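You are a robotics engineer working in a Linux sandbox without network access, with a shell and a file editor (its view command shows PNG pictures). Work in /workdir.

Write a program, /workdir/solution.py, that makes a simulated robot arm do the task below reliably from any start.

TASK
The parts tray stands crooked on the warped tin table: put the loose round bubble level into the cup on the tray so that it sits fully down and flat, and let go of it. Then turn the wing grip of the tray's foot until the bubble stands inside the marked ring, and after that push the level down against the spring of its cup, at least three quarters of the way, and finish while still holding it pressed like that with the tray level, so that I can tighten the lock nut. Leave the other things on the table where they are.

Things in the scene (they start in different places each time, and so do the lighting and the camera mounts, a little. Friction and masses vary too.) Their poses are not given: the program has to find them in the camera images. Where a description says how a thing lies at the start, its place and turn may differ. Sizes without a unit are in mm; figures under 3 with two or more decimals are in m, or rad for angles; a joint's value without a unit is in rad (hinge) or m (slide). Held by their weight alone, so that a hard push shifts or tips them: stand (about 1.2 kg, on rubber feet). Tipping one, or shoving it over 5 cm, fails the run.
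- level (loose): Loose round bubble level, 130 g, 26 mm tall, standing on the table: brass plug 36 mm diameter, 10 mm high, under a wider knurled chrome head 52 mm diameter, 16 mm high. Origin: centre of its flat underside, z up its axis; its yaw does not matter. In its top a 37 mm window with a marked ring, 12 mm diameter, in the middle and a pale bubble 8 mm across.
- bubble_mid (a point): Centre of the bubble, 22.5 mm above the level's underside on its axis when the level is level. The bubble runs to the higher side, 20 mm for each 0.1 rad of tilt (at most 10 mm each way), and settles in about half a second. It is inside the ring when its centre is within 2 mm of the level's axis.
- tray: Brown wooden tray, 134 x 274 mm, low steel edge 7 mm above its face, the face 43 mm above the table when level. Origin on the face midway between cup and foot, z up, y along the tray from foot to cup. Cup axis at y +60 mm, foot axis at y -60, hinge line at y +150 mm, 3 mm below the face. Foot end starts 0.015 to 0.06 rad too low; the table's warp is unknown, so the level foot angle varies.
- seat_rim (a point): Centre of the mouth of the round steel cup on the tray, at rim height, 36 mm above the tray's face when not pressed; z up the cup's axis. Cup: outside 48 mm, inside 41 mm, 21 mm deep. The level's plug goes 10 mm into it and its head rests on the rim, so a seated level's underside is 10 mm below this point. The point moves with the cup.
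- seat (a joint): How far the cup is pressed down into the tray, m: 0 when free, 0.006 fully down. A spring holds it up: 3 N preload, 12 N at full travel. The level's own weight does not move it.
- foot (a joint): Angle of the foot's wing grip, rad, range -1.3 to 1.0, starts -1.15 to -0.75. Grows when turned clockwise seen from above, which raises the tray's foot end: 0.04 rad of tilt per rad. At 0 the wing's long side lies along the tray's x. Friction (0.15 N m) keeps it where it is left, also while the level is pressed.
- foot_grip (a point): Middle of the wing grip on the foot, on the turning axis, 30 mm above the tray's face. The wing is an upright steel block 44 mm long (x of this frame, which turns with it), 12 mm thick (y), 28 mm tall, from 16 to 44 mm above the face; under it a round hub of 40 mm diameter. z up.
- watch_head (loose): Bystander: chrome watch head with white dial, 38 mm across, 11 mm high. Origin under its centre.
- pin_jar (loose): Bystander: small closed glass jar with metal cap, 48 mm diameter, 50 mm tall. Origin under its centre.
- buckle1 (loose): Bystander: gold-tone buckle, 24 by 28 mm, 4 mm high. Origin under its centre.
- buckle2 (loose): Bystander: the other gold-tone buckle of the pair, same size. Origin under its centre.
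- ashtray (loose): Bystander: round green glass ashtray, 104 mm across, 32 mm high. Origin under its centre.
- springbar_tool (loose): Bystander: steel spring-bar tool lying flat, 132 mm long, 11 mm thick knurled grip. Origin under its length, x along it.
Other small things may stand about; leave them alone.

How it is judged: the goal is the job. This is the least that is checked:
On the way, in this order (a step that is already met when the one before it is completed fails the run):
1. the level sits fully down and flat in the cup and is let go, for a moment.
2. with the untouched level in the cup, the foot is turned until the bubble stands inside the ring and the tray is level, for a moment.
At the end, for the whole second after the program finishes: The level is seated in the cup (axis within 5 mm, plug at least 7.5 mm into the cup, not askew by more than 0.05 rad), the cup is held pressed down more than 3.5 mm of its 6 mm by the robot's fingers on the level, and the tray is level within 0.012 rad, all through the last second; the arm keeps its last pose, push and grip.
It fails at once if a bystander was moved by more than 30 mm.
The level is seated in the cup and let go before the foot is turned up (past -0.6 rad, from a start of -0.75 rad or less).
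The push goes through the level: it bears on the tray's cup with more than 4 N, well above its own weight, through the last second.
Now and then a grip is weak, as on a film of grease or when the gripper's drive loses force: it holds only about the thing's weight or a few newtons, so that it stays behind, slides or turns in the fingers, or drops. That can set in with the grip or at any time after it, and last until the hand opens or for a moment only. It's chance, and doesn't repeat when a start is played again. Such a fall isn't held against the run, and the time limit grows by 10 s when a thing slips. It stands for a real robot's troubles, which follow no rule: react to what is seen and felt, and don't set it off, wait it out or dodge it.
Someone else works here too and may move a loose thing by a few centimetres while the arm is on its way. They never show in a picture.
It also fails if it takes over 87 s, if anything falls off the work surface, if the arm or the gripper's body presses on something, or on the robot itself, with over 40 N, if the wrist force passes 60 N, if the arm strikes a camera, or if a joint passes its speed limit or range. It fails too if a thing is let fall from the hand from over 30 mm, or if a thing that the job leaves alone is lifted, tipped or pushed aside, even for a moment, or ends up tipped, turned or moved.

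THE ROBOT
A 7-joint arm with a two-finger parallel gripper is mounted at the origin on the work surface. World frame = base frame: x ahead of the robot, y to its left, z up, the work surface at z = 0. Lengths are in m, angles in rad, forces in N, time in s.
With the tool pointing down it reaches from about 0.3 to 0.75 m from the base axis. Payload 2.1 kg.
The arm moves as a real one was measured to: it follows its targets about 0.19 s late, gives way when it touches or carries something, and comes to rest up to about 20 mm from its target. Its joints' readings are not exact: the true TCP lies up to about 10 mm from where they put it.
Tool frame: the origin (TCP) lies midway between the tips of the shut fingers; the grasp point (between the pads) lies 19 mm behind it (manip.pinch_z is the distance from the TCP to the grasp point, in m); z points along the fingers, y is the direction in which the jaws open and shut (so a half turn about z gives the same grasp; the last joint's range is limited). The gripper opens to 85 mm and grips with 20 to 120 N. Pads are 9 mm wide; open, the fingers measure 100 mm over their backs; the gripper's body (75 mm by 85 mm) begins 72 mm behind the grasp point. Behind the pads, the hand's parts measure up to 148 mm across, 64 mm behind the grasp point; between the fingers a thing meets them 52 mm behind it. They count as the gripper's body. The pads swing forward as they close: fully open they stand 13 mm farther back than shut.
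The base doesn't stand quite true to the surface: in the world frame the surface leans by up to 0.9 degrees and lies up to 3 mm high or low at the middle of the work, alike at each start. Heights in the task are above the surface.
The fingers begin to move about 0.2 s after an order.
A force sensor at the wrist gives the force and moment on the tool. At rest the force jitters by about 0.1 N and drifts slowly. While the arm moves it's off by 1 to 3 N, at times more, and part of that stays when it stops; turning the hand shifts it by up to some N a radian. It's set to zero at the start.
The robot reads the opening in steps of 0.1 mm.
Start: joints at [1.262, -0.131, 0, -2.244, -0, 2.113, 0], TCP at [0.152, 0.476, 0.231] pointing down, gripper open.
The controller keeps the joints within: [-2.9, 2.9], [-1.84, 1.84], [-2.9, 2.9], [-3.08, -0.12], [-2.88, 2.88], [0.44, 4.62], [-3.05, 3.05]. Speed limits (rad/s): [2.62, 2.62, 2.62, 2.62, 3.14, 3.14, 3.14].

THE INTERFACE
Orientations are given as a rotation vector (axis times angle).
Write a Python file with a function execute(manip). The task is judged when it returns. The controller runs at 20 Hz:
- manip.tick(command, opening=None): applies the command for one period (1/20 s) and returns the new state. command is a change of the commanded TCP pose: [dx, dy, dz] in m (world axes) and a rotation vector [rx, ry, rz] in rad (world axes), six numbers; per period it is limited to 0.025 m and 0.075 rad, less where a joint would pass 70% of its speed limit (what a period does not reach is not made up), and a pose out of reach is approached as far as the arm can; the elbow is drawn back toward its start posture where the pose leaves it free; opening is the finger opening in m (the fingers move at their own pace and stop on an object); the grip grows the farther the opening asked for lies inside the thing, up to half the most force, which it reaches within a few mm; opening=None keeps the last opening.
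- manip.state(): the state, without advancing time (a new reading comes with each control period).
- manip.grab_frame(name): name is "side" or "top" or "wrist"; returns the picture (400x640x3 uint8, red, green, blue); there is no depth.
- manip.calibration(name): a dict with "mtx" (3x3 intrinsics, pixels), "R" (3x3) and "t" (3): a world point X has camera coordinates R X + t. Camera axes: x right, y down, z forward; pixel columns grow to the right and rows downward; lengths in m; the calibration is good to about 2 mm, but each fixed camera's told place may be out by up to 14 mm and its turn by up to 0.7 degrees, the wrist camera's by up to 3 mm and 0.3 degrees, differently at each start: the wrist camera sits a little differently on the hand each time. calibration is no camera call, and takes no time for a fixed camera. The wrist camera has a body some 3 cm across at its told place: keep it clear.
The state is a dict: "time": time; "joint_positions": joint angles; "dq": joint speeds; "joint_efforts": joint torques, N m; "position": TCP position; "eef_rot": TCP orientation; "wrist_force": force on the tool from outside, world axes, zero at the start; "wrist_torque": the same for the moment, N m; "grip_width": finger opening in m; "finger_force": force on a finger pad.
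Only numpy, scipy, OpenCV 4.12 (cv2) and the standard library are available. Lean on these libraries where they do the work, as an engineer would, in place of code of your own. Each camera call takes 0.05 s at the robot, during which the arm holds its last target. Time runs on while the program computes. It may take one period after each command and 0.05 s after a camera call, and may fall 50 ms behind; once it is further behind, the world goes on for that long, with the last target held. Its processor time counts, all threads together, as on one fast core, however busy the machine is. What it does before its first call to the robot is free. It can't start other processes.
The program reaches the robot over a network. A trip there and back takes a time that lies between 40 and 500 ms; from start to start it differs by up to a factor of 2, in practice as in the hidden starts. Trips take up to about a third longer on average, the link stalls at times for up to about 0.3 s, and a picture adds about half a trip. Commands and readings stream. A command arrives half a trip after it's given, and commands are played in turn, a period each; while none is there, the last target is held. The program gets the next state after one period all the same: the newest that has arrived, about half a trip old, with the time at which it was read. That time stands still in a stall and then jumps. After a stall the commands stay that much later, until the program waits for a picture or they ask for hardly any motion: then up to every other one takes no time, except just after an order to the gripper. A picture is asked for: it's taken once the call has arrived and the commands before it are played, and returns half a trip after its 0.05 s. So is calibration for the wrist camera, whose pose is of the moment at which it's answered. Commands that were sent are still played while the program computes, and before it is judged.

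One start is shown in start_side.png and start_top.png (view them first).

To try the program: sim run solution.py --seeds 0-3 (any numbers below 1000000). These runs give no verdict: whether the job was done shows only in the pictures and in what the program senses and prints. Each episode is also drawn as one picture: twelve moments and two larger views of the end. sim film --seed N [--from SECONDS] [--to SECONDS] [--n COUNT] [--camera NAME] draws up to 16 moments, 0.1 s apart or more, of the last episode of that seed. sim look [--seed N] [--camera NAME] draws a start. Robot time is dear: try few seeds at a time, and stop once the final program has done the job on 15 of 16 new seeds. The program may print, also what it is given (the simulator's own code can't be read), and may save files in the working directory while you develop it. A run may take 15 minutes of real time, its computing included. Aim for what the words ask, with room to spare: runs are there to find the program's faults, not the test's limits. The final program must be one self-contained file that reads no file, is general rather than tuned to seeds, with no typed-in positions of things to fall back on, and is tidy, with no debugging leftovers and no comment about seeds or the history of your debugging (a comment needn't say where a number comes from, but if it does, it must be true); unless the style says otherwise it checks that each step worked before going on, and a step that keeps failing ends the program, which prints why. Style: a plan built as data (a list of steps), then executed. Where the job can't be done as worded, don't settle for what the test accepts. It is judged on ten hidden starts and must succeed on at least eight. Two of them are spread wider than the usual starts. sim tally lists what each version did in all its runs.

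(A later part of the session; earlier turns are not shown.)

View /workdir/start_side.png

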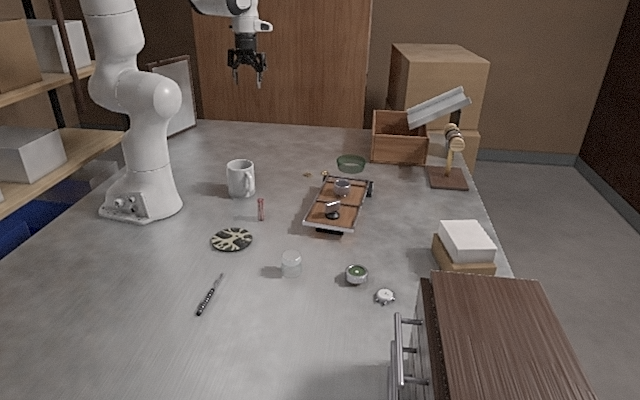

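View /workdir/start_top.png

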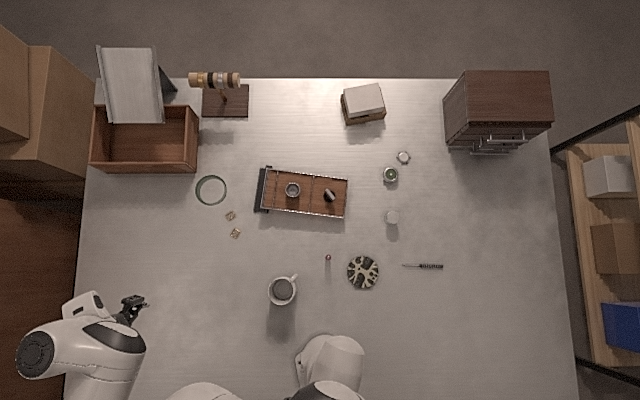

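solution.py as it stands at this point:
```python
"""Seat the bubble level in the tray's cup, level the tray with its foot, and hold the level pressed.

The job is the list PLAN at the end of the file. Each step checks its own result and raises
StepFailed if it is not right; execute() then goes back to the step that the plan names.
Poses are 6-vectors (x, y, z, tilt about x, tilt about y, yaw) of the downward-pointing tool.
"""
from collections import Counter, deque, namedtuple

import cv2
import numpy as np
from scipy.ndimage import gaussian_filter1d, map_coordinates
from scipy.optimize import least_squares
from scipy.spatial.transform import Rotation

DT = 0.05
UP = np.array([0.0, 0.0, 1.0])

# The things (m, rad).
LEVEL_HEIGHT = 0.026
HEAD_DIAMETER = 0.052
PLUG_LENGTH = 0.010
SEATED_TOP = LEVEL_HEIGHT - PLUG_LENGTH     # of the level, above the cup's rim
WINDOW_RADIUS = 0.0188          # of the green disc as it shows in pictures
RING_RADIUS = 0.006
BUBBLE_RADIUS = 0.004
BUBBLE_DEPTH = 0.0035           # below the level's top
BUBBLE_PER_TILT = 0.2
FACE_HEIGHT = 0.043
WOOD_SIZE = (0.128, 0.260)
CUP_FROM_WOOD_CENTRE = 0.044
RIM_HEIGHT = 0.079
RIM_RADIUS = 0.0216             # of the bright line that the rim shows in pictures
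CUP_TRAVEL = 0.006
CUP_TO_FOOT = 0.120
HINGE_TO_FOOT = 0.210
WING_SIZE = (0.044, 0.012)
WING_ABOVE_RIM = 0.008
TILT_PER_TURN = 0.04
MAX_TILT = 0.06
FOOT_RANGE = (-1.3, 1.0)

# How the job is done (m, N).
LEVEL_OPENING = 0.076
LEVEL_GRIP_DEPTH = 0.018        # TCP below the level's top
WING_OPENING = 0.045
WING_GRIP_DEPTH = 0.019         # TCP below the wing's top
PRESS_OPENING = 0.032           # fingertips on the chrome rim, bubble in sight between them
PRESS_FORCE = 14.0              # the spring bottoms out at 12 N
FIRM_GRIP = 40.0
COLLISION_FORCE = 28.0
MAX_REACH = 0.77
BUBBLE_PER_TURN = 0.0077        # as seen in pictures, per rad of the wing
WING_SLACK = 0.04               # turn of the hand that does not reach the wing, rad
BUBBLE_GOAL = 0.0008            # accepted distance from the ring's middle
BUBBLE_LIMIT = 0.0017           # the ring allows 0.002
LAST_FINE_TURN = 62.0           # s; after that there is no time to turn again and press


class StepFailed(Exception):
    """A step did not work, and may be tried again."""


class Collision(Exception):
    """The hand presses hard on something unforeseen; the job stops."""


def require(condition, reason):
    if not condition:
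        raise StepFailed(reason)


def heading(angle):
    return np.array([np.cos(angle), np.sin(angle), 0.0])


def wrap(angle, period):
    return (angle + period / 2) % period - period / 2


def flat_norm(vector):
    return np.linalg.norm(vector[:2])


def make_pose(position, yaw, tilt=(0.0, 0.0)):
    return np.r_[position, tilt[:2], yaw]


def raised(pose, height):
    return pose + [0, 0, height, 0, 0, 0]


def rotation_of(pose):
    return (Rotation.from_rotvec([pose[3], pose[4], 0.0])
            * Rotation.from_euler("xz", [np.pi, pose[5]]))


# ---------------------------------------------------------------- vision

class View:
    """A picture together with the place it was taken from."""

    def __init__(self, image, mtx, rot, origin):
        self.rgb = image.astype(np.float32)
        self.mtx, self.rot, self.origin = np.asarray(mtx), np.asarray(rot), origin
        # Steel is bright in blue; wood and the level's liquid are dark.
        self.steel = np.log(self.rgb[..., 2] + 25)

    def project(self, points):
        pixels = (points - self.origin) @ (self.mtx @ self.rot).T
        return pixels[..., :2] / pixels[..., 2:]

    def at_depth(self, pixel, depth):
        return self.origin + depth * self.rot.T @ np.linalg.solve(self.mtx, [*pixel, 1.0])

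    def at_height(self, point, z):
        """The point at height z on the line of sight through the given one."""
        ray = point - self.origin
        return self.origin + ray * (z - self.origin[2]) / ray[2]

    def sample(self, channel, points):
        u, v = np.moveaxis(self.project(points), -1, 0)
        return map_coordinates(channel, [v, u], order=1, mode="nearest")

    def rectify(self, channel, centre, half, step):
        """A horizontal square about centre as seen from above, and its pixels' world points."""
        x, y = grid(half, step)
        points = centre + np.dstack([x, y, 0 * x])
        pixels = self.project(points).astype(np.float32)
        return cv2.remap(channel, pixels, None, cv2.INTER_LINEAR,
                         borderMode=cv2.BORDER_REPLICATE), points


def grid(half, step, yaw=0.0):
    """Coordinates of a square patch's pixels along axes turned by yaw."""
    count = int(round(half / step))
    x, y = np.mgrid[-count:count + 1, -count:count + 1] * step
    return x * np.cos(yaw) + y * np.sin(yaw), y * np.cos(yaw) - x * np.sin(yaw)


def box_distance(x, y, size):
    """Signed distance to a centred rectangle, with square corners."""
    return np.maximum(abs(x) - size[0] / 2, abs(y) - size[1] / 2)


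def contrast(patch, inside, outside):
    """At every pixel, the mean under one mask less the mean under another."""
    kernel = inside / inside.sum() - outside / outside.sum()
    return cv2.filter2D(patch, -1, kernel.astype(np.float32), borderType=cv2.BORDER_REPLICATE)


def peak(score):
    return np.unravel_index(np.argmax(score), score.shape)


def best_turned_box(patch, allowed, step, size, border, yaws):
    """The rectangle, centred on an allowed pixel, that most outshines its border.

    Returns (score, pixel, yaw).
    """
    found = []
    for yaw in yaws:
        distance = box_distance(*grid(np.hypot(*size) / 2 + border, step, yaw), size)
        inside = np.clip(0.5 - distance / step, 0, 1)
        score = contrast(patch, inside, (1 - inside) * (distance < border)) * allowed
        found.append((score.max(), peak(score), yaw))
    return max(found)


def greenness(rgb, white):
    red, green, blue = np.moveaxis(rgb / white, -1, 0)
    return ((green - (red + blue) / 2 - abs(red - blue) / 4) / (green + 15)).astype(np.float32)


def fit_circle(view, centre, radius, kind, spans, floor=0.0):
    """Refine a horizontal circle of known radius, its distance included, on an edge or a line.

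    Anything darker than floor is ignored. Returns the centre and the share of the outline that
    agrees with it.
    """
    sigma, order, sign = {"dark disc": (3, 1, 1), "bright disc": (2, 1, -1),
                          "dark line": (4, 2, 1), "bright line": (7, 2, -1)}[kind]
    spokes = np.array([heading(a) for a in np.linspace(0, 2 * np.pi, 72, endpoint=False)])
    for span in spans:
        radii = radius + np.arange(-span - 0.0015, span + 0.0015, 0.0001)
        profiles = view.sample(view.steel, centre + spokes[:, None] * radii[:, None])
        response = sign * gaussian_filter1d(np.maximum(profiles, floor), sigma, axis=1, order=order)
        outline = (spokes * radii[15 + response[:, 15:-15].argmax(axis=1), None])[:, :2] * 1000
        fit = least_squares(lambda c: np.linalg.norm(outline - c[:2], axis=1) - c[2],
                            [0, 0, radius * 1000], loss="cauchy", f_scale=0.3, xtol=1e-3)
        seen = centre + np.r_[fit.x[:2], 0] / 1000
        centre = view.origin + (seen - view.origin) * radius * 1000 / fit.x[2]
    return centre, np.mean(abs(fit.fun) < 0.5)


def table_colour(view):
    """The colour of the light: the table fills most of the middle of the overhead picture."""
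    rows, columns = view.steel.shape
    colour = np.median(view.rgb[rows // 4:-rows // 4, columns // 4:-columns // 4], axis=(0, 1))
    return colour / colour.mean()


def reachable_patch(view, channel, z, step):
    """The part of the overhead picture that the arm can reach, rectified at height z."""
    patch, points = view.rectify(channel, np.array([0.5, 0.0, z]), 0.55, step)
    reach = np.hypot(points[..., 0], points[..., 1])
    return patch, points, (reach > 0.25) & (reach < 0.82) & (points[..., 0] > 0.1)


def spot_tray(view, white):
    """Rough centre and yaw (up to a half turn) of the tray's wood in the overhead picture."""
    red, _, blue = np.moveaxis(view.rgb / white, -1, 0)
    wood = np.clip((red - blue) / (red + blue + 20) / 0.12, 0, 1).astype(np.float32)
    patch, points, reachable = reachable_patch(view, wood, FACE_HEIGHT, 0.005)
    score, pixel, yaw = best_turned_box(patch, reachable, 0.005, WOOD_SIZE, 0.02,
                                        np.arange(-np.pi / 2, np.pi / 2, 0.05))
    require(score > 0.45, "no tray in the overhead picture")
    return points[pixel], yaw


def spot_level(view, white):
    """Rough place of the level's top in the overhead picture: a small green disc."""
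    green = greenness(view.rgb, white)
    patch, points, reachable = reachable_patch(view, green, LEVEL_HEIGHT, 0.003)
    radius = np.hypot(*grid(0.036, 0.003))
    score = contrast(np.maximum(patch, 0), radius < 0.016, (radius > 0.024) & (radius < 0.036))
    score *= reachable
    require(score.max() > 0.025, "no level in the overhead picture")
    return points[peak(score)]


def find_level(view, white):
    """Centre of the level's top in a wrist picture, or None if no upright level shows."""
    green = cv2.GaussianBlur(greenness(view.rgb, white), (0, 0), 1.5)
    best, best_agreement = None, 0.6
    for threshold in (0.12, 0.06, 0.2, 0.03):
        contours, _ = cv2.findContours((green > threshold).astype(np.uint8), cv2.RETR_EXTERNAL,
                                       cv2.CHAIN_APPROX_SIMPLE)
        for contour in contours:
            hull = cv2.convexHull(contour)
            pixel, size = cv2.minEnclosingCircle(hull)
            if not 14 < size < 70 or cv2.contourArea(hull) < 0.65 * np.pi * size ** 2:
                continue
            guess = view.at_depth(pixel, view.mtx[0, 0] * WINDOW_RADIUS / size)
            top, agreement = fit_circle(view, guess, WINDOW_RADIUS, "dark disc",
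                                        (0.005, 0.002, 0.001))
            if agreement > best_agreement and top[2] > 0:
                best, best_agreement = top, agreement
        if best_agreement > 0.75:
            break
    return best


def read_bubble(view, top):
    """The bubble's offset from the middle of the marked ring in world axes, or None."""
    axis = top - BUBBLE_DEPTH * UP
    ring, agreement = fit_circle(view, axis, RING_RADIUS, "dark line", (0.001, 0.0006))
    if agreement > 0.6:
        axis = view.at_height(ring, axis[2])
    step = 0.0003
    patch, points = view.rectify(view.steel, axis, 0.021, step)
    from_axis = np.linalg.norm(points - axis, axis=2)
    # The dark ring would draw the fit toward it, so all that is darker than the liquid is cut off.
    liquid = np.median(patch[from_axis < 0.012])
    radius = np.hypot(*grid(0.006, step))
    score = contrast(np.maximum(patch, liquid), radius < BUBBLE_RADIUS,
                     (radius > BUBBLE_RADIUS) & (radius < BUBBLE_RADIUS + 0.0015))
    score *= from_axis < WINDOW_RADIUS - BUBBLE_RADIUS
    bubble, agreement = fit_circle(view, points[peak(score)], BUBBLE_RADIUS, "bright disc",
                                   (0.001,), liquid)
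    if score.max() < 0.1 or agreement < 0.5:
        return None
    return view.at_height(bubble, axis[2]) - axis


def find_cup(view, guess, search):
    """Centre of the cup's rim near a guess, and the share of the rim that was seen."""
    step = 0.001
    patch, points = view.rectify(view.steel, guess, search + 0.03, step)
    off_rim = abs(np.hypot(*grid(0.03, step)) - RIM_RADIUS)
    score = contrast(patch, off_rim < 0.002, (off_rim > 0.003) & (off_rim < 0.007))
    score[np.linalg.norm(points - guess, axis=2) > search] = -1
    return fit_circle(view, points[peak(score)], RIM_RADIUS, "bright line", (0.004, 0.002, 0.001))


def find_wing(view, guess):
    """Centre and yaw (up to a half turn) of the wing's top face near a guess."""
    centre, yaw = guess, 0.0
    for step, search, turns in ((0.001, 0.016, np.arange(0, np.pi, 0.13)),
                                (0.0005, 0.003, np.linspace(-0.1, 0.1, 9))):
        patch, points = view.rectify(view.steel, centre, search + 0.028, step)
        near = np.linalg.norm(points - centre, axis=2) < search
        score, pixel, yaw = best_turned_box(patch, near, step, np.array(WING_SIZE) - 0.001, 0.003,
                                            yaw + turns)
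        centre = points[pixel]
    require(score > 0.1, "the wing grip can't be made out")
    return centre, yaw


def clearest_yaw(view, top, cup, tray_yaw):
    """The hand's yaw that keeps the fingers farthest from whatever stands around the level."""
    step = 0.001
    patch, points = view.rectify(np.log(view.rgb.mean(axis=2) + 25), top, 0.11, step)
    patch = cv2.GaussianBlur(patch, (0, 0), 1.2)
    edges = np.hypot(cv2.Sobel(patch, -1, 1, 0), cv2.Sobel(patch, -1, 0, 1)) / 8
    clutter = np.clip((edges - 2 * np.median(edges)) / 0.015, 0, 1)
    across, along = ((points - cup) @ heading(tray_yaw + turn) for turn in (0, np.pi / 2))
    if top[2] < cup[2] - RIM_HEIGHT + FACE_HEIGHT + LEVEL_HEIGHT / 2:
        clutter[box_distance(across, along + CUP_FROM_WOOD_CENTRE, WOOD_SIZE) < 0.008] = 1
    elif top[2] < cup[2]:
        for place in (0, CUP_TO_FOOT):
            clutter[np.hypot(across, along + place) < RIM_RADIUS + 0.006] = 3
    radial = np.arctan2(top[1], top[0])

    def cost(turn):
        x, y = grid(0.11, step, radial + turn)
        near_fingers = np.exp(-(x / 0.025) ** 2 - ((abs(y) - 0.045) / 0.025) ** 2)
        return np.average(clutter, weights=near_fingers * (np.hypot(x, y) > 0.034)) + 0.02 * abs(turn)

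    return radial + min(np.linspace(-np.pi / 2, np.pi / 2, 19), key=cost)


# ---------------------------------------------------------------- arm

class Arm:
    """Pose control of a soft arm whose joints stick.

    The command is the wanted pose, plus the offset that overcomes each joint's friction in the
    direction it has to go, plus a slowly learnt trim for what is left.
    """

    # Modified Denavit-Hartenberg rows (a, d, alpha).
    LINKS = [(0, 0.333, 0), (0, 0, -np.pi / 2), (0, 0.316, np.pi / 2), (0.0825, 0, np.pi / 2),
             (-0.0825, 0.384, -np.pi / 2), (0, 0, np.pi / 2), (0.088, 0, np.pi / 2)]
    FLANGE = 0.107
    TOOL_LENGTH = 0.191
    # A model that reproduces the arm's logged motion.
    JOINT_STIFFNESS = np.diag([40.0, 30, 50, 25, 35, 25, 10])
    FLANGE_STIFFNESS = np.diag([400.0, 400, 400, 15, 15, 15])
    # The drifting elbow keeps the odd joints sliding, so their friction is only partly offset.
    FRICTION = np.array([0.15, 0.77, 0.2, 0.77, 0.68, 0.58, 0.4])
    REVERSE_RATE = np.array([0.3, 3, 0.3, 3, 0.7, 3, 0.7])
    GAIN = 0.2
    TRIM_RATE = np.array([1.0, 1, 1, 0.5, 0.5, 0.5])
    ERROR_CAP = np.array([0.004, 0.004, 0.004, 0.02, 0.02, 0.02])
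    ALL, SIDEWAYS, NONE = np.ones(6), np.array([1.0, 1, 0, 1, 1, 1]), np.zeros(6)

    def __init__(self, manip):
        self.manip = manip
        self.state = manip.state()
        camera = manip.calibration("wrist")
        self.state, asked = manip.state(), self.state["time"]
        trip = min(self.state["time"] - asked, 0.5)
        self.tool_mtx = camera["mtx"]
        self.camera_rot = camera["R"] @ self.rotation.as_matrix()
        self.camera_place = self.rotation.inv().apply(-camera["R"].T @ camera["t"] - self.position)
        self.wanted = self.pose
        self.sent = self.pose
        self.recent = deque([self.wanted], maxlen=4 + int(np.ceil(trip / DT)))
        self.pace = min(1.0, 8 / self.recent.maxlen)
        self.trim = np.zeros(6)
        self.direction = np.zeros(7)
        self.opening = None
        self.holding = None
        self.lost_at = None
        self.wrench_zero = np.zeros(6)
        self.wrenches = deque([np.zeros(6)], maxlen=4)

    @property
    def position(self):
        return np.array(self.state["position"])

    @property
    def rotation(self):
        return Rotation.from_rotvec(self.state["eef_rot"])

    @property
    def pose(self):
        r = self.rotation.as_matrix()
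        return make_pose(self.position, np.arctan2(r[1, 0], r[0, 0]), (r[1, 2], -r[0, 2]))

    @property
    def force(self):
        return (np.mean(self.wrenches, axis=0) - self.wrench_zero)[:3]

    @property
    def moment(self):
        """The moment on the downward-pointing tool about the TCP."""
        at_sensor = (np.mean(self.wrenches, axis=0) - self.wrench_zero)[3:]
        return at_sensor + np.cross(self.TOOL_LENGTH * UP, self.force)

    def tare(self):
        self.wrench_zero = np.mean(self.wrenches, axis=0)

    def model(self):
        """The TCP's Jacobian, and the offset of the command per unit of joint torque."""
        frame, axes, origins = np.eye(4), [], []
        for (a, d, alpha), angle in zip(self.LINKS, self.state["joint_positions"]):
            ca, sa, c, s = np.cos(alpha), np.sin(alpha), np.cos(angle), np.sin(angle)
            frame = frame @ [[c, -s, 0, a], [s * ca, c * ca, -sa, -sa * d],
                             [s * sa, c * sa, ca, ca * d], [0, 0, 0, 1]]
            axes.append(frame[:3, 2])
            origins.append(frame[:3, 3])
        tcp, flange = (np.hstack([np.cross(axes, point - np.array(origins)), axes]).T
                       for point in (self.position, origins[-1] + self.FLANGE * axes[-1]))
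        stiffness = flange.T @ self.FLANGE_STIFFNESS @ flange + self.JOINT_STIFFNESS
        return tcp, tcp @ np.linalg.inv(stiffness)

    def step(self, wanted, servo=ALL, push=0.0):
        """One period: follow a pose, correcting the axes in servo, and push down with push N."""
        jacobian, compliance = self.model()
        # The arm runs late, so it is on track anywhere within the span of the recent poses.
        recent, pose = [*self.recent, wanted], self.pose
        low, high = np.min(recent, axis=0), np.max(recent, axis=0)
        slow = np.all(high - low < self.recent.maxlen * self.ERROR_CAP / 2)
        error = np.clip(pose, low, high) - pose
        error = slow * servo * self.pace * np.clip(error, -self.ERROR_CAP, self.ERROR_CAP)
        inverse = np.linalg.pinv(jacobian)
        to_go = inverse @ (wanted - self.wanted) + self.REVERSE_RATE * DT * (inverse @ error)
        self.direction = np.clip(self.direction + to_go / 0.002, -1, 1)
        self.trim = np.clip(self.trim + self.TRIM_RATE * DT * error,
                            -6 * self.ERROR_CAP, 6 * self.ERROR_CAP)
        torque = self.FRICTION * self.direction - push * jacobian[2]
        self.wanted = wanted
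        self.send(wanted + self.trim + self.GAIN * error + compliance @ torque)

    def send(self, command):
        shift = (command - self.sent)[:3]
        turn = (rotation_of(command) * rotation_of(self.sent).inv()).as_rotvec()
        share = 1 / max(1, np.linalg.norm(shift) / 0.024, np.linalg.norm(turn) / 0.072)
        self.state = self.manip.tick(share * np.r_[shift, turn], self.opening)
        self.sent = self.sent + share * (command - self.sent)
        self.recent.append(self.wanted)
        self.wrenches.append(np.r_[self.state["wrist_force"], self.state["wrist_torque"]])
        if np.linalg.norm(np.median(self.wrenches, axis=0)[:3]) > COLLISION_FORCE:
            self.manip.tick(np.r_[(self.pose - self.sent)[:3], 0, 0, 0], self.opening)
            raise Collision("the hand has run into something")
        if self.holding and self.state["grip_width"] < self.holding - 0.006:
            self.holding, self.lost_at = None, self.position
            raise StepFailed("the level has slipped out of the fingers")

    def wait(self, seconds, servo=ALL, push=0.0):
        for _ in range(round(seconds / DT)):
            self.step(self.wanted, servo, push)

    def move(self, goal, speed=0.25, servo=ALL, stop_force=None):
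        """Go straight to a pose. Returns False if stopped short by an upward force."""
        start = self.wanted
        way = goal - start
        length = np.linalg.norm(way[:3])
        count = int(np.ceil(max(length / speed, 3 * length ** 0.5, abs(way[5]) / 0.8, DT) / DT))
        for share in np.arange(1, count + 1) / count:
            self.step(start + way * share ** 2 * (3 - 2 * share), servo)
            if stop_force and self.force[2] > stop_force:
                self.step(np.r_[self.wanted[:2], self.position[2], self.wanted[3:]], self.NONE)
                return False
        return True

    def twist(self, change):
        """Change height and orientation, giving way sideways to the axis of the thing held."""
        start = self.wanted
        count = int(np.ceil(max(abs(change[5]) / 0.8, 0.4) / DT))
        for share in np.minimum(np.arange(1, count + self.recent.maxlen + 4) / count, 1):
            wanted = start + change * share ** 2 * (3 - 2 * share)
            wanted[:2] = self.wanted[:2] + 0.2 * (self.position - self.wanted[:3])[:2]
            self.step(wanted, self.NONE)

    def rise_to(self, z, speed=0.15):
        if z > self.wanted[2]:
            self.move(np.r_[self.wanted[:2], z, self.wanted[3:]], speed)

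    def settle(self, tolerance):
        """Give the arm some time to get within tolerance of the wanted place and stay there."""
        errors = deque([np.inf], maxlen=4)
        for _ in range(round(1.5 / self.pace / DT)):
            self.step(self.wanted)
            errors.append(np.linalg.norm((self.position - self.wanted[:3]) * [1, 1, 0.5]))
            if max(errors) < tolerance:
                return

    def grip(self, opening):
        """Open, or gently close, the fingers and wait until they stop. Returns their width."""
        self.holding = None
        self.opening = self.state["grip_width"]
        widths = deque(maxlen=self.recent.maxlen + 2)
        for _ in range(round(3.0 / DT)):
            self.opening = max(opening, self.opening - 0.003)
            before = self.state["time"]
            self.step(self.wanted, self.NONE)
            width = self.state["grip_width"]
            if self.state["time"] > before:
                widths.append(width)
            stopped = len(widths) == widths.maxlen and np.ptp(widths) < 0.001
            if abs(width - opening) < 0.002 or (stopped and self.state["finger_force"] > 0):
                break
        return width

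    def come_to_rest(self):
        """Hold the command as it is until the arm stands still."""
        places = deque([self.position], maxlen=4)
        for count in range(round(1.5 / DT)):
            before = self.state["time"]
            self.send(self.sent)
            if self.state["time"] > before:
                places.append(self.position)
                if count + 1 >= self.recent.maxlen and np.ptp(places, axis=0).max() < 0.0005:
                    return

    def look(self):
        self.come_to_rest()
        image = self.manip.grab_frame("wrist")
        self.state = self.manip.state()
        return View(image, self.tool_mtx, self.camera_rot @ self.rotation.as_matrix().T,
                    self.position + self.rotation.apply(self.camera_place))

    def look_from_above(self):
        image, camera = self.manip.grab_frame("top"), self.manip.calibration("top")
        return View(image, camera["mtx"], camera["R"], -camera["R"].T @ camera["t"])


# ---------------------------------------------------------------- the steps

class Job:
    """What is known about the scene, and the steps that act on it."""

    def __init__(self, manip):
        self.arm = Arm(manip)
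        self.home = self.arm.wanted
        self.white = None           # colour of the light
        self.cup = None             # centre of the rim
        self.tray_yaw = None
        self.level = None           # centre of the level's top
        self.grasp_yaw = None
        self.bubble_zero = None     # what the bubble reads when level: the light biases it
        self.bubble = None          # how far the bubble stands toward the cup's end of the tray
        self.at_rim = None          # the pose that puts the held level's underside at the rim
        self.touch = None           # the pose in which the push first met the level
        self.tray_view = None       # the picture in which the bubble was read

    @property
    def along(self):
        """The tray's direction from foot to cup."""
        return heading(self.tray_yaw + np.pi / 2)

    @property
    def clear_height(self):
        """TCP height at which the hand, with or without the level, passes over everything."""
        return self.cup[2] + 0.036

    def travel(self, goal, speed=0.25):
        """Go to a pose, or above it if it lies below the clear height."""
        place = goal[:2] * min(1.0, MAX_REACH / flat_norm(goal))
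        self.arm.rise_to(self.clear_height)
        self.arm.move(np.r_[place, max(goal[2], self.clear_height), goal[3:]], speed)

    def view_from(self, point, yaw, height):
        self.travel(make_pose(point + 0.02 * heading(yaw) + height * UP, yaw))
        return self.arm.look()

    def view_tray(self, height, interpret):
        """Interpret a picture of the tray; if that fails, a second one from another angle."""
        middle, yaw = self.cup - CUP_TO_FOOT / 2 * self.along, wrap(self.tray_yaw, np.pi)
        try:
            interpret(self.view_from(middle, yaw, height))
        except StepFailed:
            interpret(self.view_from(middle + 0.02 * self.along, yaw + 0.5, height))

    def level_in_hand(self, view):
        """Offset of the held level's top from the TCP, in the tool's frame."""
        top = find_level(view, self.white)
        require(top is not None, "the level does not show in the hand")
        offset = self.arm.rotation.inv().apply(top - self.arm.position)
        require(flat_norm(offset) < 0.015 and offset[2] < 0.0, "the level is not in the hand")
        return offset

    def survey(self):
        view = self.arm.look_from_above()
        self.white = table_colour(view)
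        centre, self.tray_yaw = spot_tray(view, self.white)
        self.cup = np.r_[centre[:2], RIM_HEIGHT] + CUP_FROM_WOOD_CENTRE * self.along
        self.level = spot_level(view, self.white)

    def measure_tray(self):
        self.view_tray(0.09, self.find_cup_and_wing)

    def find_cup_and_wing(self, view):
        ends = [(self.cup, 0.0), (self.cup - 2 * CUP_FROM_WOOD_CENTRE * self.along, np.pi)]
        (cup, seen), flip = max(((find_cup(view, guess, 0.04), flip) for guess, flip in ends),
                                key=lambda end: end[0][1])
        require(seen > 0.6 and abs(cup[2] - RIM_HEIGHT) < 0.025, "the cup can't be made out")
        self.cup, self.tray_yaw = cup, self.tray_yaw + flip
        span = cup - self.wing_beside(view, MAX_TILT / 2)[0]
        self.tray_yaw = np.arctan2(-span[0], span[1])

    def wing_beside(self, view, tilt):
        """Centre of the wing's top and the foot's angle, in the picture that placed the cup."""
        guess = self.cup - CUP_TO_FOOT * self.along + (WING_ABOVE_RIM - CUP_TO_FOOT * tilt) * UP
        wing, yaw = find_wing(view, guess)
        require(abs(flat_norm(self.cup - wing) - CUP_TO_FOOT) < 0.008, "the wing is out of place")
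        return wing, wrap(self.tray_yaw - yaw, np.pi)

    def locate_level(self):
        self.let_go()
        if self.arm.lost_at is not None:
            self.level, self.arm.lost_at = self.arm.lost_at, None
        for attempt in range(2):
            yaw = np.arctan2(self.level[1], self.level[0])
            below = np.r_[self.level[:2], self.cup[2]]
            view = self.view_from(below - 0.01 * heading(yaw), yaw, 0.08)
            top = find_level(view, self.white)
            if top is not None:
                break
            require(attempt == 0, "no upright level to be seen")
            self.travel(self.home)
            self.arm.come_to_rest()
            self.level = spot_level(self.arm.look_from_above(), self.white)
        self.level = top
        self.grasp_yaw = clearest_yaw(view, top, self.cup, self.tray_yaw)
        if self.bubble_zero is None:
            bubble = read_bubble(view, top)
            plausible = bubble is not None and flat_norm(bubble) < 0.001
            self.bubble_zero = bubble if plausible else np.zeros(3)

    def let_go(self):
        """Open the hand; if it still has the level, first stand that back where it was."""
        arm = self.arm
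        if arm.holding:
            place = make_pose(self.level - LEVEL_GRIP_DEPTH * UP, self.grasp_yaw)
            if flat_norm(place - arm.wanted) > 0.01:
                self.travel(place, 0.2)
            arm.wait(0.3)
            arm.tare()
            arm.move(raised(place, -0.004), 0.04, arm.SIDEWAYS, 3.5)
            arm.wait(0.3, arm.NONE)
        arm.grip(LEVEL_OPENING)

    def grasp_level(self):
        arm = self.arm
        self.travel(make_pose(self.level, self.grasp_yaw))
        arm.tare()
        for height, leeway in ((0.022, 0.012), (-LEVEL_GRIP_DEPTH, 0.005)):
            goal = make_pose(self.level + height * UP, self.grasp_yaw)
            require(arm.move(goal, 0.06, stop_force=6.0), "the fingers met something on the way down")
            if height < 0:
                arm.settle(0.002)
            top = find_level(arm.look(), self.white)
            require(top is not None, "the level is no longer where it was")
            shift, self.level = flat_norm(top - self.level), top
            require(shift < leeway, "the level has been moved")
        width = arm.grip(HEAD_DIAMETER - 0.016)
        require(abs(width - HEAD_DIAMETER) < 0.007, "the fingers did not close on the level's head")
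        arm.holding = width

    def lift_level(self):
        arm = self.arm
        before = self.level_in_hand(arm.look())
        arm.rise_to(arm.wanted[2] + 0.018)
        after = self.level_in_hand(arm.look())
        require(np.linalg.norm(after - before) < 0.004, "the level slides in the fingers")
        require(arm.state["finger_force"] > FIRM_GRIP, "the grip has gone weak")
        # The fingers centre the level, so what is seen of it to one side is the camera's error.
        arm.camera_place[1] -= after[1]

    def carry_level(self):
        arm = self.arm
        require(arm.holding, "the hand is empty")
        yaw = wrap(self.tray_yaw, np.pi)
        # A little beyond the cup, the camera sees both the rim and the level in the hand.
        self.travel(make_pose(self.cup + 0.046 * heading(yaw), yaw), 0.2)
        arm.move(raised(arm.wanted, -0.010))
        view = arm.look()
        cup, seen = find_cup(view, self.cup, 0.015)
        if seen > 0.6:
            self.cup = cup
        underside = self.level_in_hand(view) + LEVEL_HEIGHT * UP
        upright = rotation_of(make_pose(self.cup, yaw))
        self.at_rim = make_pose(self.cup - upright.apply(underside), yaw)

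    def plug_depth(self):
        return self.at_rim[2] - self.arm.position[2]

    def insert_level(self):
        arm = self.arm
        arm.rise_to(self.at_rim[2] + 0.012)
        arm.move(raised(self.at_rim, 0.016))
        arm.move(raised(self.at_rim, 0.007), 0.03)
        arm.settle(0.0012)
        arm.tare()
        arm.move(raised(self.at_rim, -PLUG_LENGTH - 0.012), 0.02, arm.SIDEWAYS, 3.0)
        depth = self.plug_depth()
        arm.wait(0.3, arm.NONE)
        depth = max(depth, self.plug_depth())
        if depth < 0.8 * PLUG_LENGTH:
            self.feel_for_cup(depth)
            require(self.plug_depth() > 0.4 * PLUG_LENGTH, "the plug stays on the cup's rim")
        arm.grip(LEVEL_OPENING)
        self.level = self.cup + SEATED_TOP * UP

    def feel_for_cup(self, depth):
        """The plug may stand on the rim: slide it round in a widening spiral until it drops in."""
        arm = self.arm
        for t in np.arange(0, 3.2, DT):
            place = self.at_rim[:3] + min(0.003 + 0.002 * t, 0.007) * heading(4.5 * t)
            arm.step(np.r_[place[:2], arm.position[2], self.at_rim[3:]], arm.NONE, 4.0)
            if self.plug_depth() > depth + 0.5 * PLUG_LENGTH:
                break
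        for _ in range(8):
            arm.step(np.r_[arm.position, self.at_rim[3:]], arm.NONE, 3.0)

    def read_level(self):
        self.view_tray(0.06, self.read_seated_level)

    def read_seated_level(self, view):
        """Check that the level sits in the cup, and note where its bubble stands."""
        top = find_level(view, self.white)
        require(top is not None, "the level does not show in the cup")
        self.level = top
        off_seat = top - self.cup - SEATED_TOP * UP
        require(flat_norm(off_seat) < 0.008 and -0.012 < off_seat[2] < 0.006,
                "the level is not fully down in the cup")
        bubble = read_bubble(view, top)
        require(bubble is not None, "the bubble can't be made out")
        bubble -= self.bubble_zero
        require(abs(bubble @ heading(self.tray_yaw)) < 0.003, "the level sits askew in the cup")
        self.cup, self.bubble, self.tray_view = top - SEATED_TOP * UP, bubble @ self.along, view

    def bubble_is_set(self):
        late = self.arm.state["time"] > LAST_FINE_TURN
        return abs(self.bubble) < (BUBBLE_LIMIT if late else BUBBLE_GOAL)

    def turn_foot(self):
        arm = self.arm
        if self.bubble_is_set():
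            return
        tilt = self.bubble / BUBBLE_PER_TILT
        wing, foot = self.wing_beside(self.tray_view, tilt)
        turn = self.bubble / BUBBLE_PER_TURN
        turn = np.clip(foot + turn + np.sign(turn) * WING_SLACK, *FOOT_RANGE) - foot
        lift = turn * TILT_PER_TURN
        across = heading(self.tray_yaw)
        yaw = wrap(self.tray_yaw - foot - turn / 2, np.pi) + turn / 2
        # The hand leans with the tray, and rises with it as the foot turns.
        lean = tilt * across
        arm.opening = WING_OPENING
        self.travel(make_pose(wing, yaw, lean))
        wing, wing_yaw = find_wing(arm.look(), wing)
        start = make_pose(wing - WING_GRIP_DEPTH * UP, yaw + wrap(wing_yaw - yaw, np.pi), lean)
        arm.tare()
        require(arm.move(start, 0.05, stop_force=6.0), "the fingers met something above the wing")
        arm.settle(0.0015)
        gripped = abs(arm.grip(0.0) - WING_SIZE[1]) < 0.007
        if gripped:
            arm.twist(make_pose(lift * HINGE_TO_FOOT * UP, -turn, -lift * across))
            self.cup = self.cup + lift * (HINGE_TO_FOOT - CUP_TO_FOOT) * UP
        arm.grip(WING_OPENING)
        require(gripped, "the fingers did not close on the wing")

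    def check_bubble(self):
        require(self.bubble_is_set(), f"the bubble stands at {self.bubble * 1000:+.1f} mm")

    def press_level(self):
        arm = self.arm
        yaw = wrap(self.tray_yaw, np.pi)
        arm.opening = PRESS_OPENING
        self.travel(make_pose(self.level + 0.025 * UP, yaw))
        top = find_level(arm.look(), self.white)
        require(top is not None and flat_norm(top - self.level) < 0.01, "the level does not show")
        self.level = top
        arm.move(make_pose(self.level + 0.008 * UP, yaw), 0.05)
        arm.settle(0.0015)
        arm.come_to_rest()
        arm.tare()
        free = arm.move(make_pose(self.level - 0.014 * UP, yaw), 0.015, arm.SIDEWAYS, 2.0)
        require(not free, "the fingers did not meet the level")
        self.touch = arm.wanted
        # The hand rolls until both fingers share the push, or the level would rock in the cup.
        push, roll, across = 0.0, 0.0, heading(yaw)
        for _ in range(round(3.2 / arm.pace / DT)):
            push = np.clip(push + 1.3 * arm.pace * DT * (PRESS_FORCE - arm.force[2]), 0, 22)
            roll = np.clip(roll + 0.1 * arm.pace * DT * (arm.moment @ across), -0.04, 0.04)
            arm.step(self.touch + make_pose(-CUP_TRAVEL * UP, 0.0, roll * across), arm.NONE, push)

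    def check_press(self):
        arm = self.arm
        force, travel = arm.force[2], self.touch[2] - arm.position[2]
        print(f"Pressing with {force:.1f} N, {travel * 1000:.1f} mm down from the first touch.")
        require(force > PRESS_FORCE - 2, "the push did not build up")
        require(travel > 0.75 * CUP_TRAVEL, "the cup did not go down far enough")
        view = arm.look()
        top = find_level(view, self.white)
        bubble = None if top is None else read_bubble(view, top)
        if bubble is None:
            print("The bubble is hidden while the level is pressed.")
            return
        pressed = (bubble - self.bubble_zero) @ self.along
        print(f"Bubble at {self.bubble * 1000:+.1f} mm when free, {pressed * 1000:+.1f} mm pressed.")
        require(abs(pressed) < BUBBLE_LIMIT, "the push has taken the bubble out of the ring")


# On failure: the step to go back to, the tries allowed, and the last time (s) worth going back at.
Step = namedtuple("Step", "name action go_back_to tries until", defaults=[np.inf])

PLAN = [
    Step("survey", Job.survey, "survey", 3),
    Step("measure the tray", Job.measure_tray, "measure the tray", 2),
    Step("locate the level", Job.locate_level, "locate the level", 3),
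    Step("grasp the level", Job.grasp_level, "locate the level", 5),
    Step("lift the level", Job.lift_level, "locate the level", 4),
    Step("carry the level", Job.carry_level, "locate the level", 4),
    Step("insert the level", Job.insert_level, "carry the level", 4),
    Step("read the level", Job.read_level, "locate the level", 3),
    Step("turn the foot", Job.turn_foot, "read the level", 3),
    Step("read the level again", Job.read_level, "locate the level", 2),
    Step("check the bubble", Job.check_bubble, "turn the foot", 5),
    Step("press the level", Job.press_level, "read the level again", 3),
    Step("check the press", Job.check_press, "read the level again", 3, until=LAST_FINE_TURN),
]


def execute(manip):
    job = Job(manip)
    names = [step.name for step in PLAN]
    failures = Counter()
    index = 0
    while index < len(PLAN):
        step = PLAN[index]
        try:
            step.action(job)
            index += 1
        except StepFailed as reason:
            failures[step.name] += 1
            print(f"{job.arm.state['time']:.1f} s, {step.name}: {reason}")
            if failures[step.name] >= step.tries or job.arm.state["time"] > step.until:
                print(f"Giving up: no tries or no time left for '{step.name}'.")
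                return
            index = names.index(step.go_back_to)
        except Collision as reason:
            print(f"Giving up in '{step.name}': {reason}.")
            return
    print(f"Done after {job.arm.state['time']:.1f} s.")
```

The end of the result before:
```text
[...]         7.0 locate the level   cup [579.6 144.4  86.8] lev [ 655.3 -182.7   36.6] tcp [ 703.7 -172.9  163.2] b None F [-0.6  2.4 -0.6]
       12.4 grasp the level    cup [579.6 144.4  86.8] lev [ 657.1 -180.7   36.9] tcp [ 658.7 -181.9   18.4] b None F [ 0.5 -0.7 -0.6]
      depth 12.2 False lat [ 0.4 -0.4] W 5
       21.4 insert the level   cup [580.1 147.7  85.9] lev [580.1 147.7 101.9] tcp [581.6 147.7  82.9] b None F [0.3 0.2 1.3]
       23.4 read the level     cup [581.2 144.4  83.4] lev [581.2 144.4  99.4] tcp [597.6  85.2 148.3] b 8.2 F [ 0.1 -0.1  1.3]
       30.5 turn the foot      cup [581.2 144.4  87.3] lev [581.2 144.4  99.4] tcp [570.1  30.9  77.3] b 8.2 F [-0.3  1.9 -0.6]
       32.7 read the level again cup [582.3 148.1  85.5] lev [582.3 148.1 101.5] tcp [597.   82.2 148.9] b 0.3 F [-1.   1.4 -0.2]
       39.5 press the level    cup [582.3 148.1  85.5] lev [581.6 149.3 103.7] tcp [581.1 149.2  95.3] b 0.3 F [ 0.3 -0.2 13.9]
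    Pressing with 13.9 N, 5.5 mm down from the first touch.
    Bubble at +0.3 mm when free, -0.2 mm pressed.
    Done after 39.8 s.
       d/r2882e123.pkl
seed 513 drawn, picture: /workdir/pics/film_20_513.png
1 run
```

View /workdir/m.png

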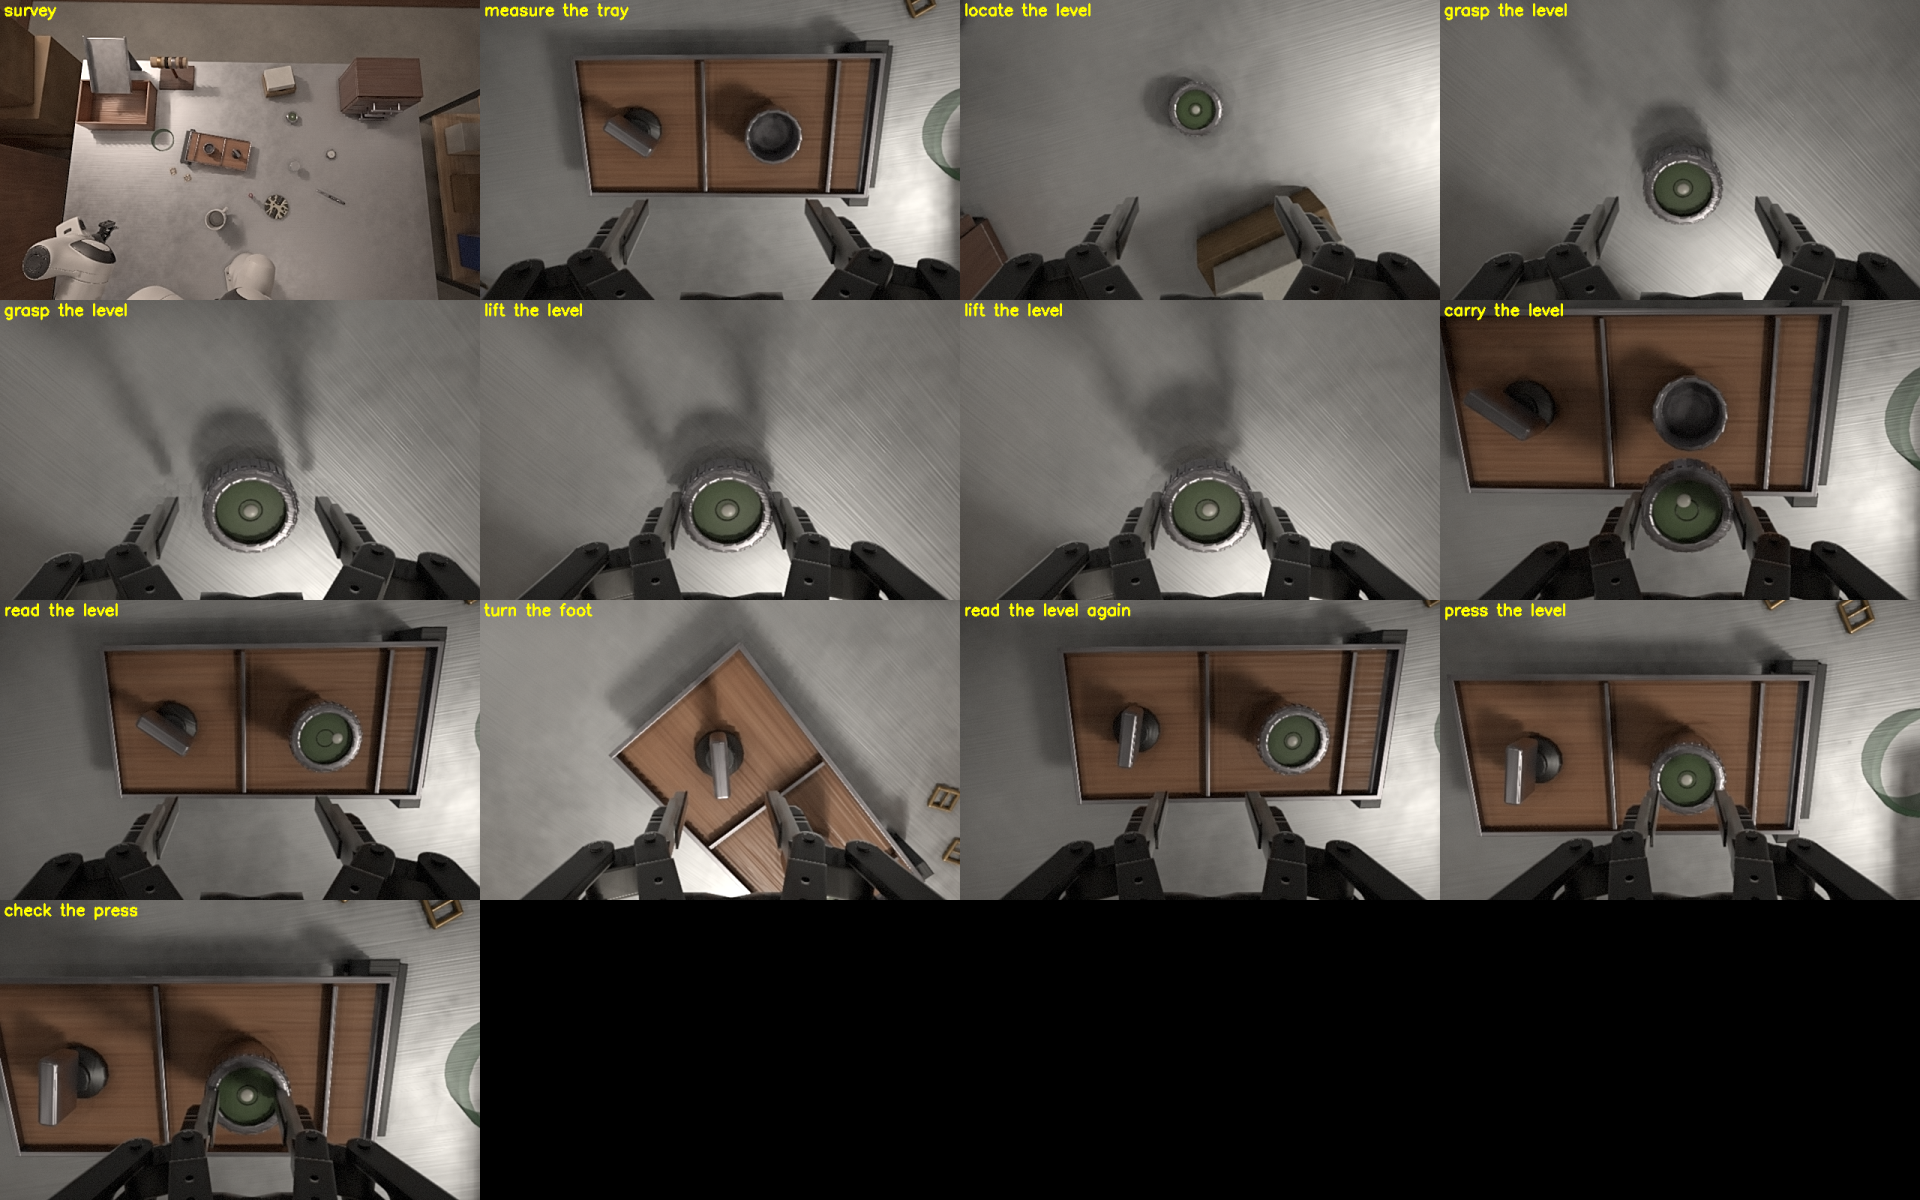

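```bash
cd /workdir; cat > a18.py <<'E'
import solution as S
from solution import *
import pickle,glob,os,copy
np.set_printoptions(precision=2,suppress=True,linewidth=170)
bt=S.best_turned_box;last=[0]
def b(*a):
    o=bt(*a);last[0]=o[0];return o
S.best_turned_box=b;rows=[]
for fn in sorted(glob.glob('d/r*.pkl'),key=os.path.getmtime):
    log,shots=pickle.load(open(fn,'rb'));v=View(*shots[0][2]);w=table_colour(v);c,ty=spot_tray(v,w);al=heading(ty+np.pi/2);c=np.r_[c[:2],.079]+.044*al
    for n,i,a in shots[1:]:
        if n[:4] not in('meas','read','turn','carr'):continue
        v=View(*a)
        if n[:4]=='meas': c,s=find_cup(v,c,.04)
        g=c-.12*al+.003*UP;p,y=find_wing(v,g);s1=last[0];v.steel=v.steel-.5*np.log(v.rgb[...,0]+25);q,z=find_wing(v,g)
        rows.append((s1,last[0],flat_norm(p-q)*1000,wrap(y-z,np.pi)))
r=np.array(rows);print(r[np.argsort(r[:,0])[:6]]);print(r.min(0),r.max(0),r.mean(0))
E
python3 a18.py
```

```text
[[ 0.22  0.23  1.   -0.02]
 [ 0.3   0.28  0.5   0.  ]
 [ 0.31  0.28  0.71  0.  ]
 [ 0.32  0.28  0.    0.  ]
 [ 0.33  0.28  0.5   0.  ]
 [ 0.33  0.3   0.71  0.  ]]
[ 0.22  0.23  0.   -0.05] [0.71 0.46 4.92 0.05] [ 0.5   0.35  0.53 -0.  ]
```

```bash
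cd /workdir; python3 - <<'E'
s=open('solution.py').read()
def R(a,b):
    global s
    assert s.count(a)==1,(s.count(a),a); s=s.replace(a,b)
R('''            if abs(width - opening) < 0.002 or (stopped and self.state["finger_force"] > 0):
''','''            squeezing = opening < width and self.state["finger_force"] > 0
            if abs(width - opening) < 0.002 or (stopped and squeezing):
''')
R("CUP_TRAVEL = 0.006\n","CUP_TRAVEL = 0.006\nSPRING_RATE = 1500.0\nSPRING_START = 1.7              # the preload less the level's weight\n")
R("# The things (m, rad).","# The things (m, rad, N).")
R('''        self.touch = arm.wanted
''','''        self.touch = raised(arm.wanted, max(arm.force[2] - SPRING_START, 0) / SPRING_RATE)
''')
R('''            require(arm.move(goal, 0.06, stop_force=6.0), "the fingers met something on the way down")
''','''            free = arm.move(goal, 0.06, stop_force=6.0)
            require(free, "the fingers met something on the way down to the level")
''')
R("    def wait(self, seconds, servo=ALL, push=0.0):","    def wait(self, seconds, servo=ALL):")
R("            self.step(self.wanted, servo, push)\n","            self.step(self.wanted, servo)\n")
R("    def rise_to(self, z, speed=0.15):","    def rise_to(self, z):")
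R("self.wanted[3:]], speed)\n\n    def settle","self.wanted[3:]], 0.15)\n\n    def settle")
R("        self.holding = None\n        self.lost_at = None\n","        self.holding = None         # the fingers' width while they hold the level\n        self.lost_at = None         # where the hand was when the level slipped out\n")
s=s.replace("tool_mtx","camera_mtx")
open('solution.py','w').write(s)
E
sim run solution.py --seeds 1000-1007
```

```text
seed 1000: ran (45.33 s, 0.26 s of it while the program computed)
  peaks (forces smoothed over 0.04 s; joint_speed as a share of its limit): {'wrist_N': 13.62, 'joint_speed': 0.4}; upsets: ['level was moved 30 mm at 5.7 s']
  printed:
    Pressing with 13.9 N, 6.2 mm down from the first touch.
    Bubble at +0.3 mm when free, -0.0 mm pressed.
    Done after 44.0 s.
seed 1001: ran (44.43 s, 0.25 s of it while the program computed)
  peaks (forces smoothed over 0.04 s; joint_speed as a share of its limit): {'wrist_N': 13.7, 'joint_speed': 0.4}; upsets: ['level was moved 31 mm at 5.8 s']
  printed:
    Pressing with 13.8 N, 6.5 mm down from the first touch.
    Bubble at +0.1 mm when free, +0.4 mm pressed.
    Done after 43.1 s.
seed 1002: ran (53.01 s, 0.28 s of it while the program computed)
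  peaks (forces smoothed over 0.04 s; joint_speed as a share of its limit): {'wrist_N': 14.11, 'joint_speed': 0.41}
  printed:
    13.9 s, lift the level: the grip has gone weak
    Pressing with 14.0 N, 6.4 mm down from the first touch.
    Bubble at +0.3 mm when free, -0.1 mm pressed.
    Done after 51.7 s.
seed 1003: ran (42.39 s, 0.26 s of it while the program computed)
  peaks (forces smoothed over 0.04 s; joint_speed as a share of its limit): {'wrist_N': 14.09, 'joint_speed': 0.44}; upsets: ['level was moved 34 mm at 4.8 s']
  printed:
    Pressing with 14.0 N, 6.3 mm down from the first touch.
    Bubble at +0.3 mm when free, -0.1 mm pressed.
    Done after 41.1 s.
seed 1004: ran (44.92 s, 0.28 s of it while the program computed)
  peaks (forces smoothed over 0.04 s; joint_speed as a share of its limit): {'wrist_N': 14.26, 'joint_speed': 0.43}; upsets: ['level was moved 32 mm at 5.3 s']
  printed:
    Pressing with 14.1 N, 6.3 mm down from the first touch.
    Bubble at +0.4 mm when free, +0.4 mm pressed.
    Done after 43.6 s.
seed 1005: ran (41.5 s, 0.3 s of it while the program computed)
  peaks (forces smoothed over 0.04 s; joint_speed as a share of its limit): {'wrist_N': 14.0, 'joint_speed': 0.44}
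  printed:
    Pressing with 13.9 N, 6.2 mm down from the first touch.
    Bubble at +0.2 mm when free, +0.2 mm pressed.
    Done after 40.2 s.
seed 1006: ran (41.87 s, 0.28 s of it while the program computed)
  peaks (forces smoothed over 0.04 s; joint_speed as a share of its limit): {'wrist_N': 14.46, 'joint_speed': 0.42}; upsets: ['level was moved 27 mm at 5.0 s']
  printed:
    Pressing with 13.8 N, 6.0 mm down from the first touch.
    Bubble at +0.3 mm when free, -0.4 mm pressed.
    Done after 40.5 s.
seed 1007: ran (53.14 s, 0.28 s of it while the program computed)
  peaks (forces smoothed over 0.04 s; joint_speed as a share of its limit): {'wrist_N': 14.45, 'joint_speed': 0.42}; upsets: ['level was moved 19 mm at 4.7 s']
  printed:
    14.4 s, lift the level: the grip has gone weak
    Pressing with 13.8 N, 5.7 mm down from the first touch.
    Bubble at +0.2 mm when free, -0.3 mm pressed.
    Done after 51.8 s.
seed 1000 drawn, picture: /workdir/pics/film_28_1000.png
seed 1001 drawn, picture: /workdir/pics/film_28_1001.png
seed 1002 drawn, picture: /workdir/pics/film_28_1002.png
seed 1003 drawn, picture: /workdir/pics/film_28_1003.png
seed 1004 drawn, picture: /workdir/pics/film_28_1004.png
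seed 1005 drawn, picture: /workdir/pics/film_28_1005.png
seed 1006 drawn, picture: /workdir/pics/film_28_1006.png
seed 1007 drawn, picture: /workdir/pics/film_28_1007.png
8 run
```

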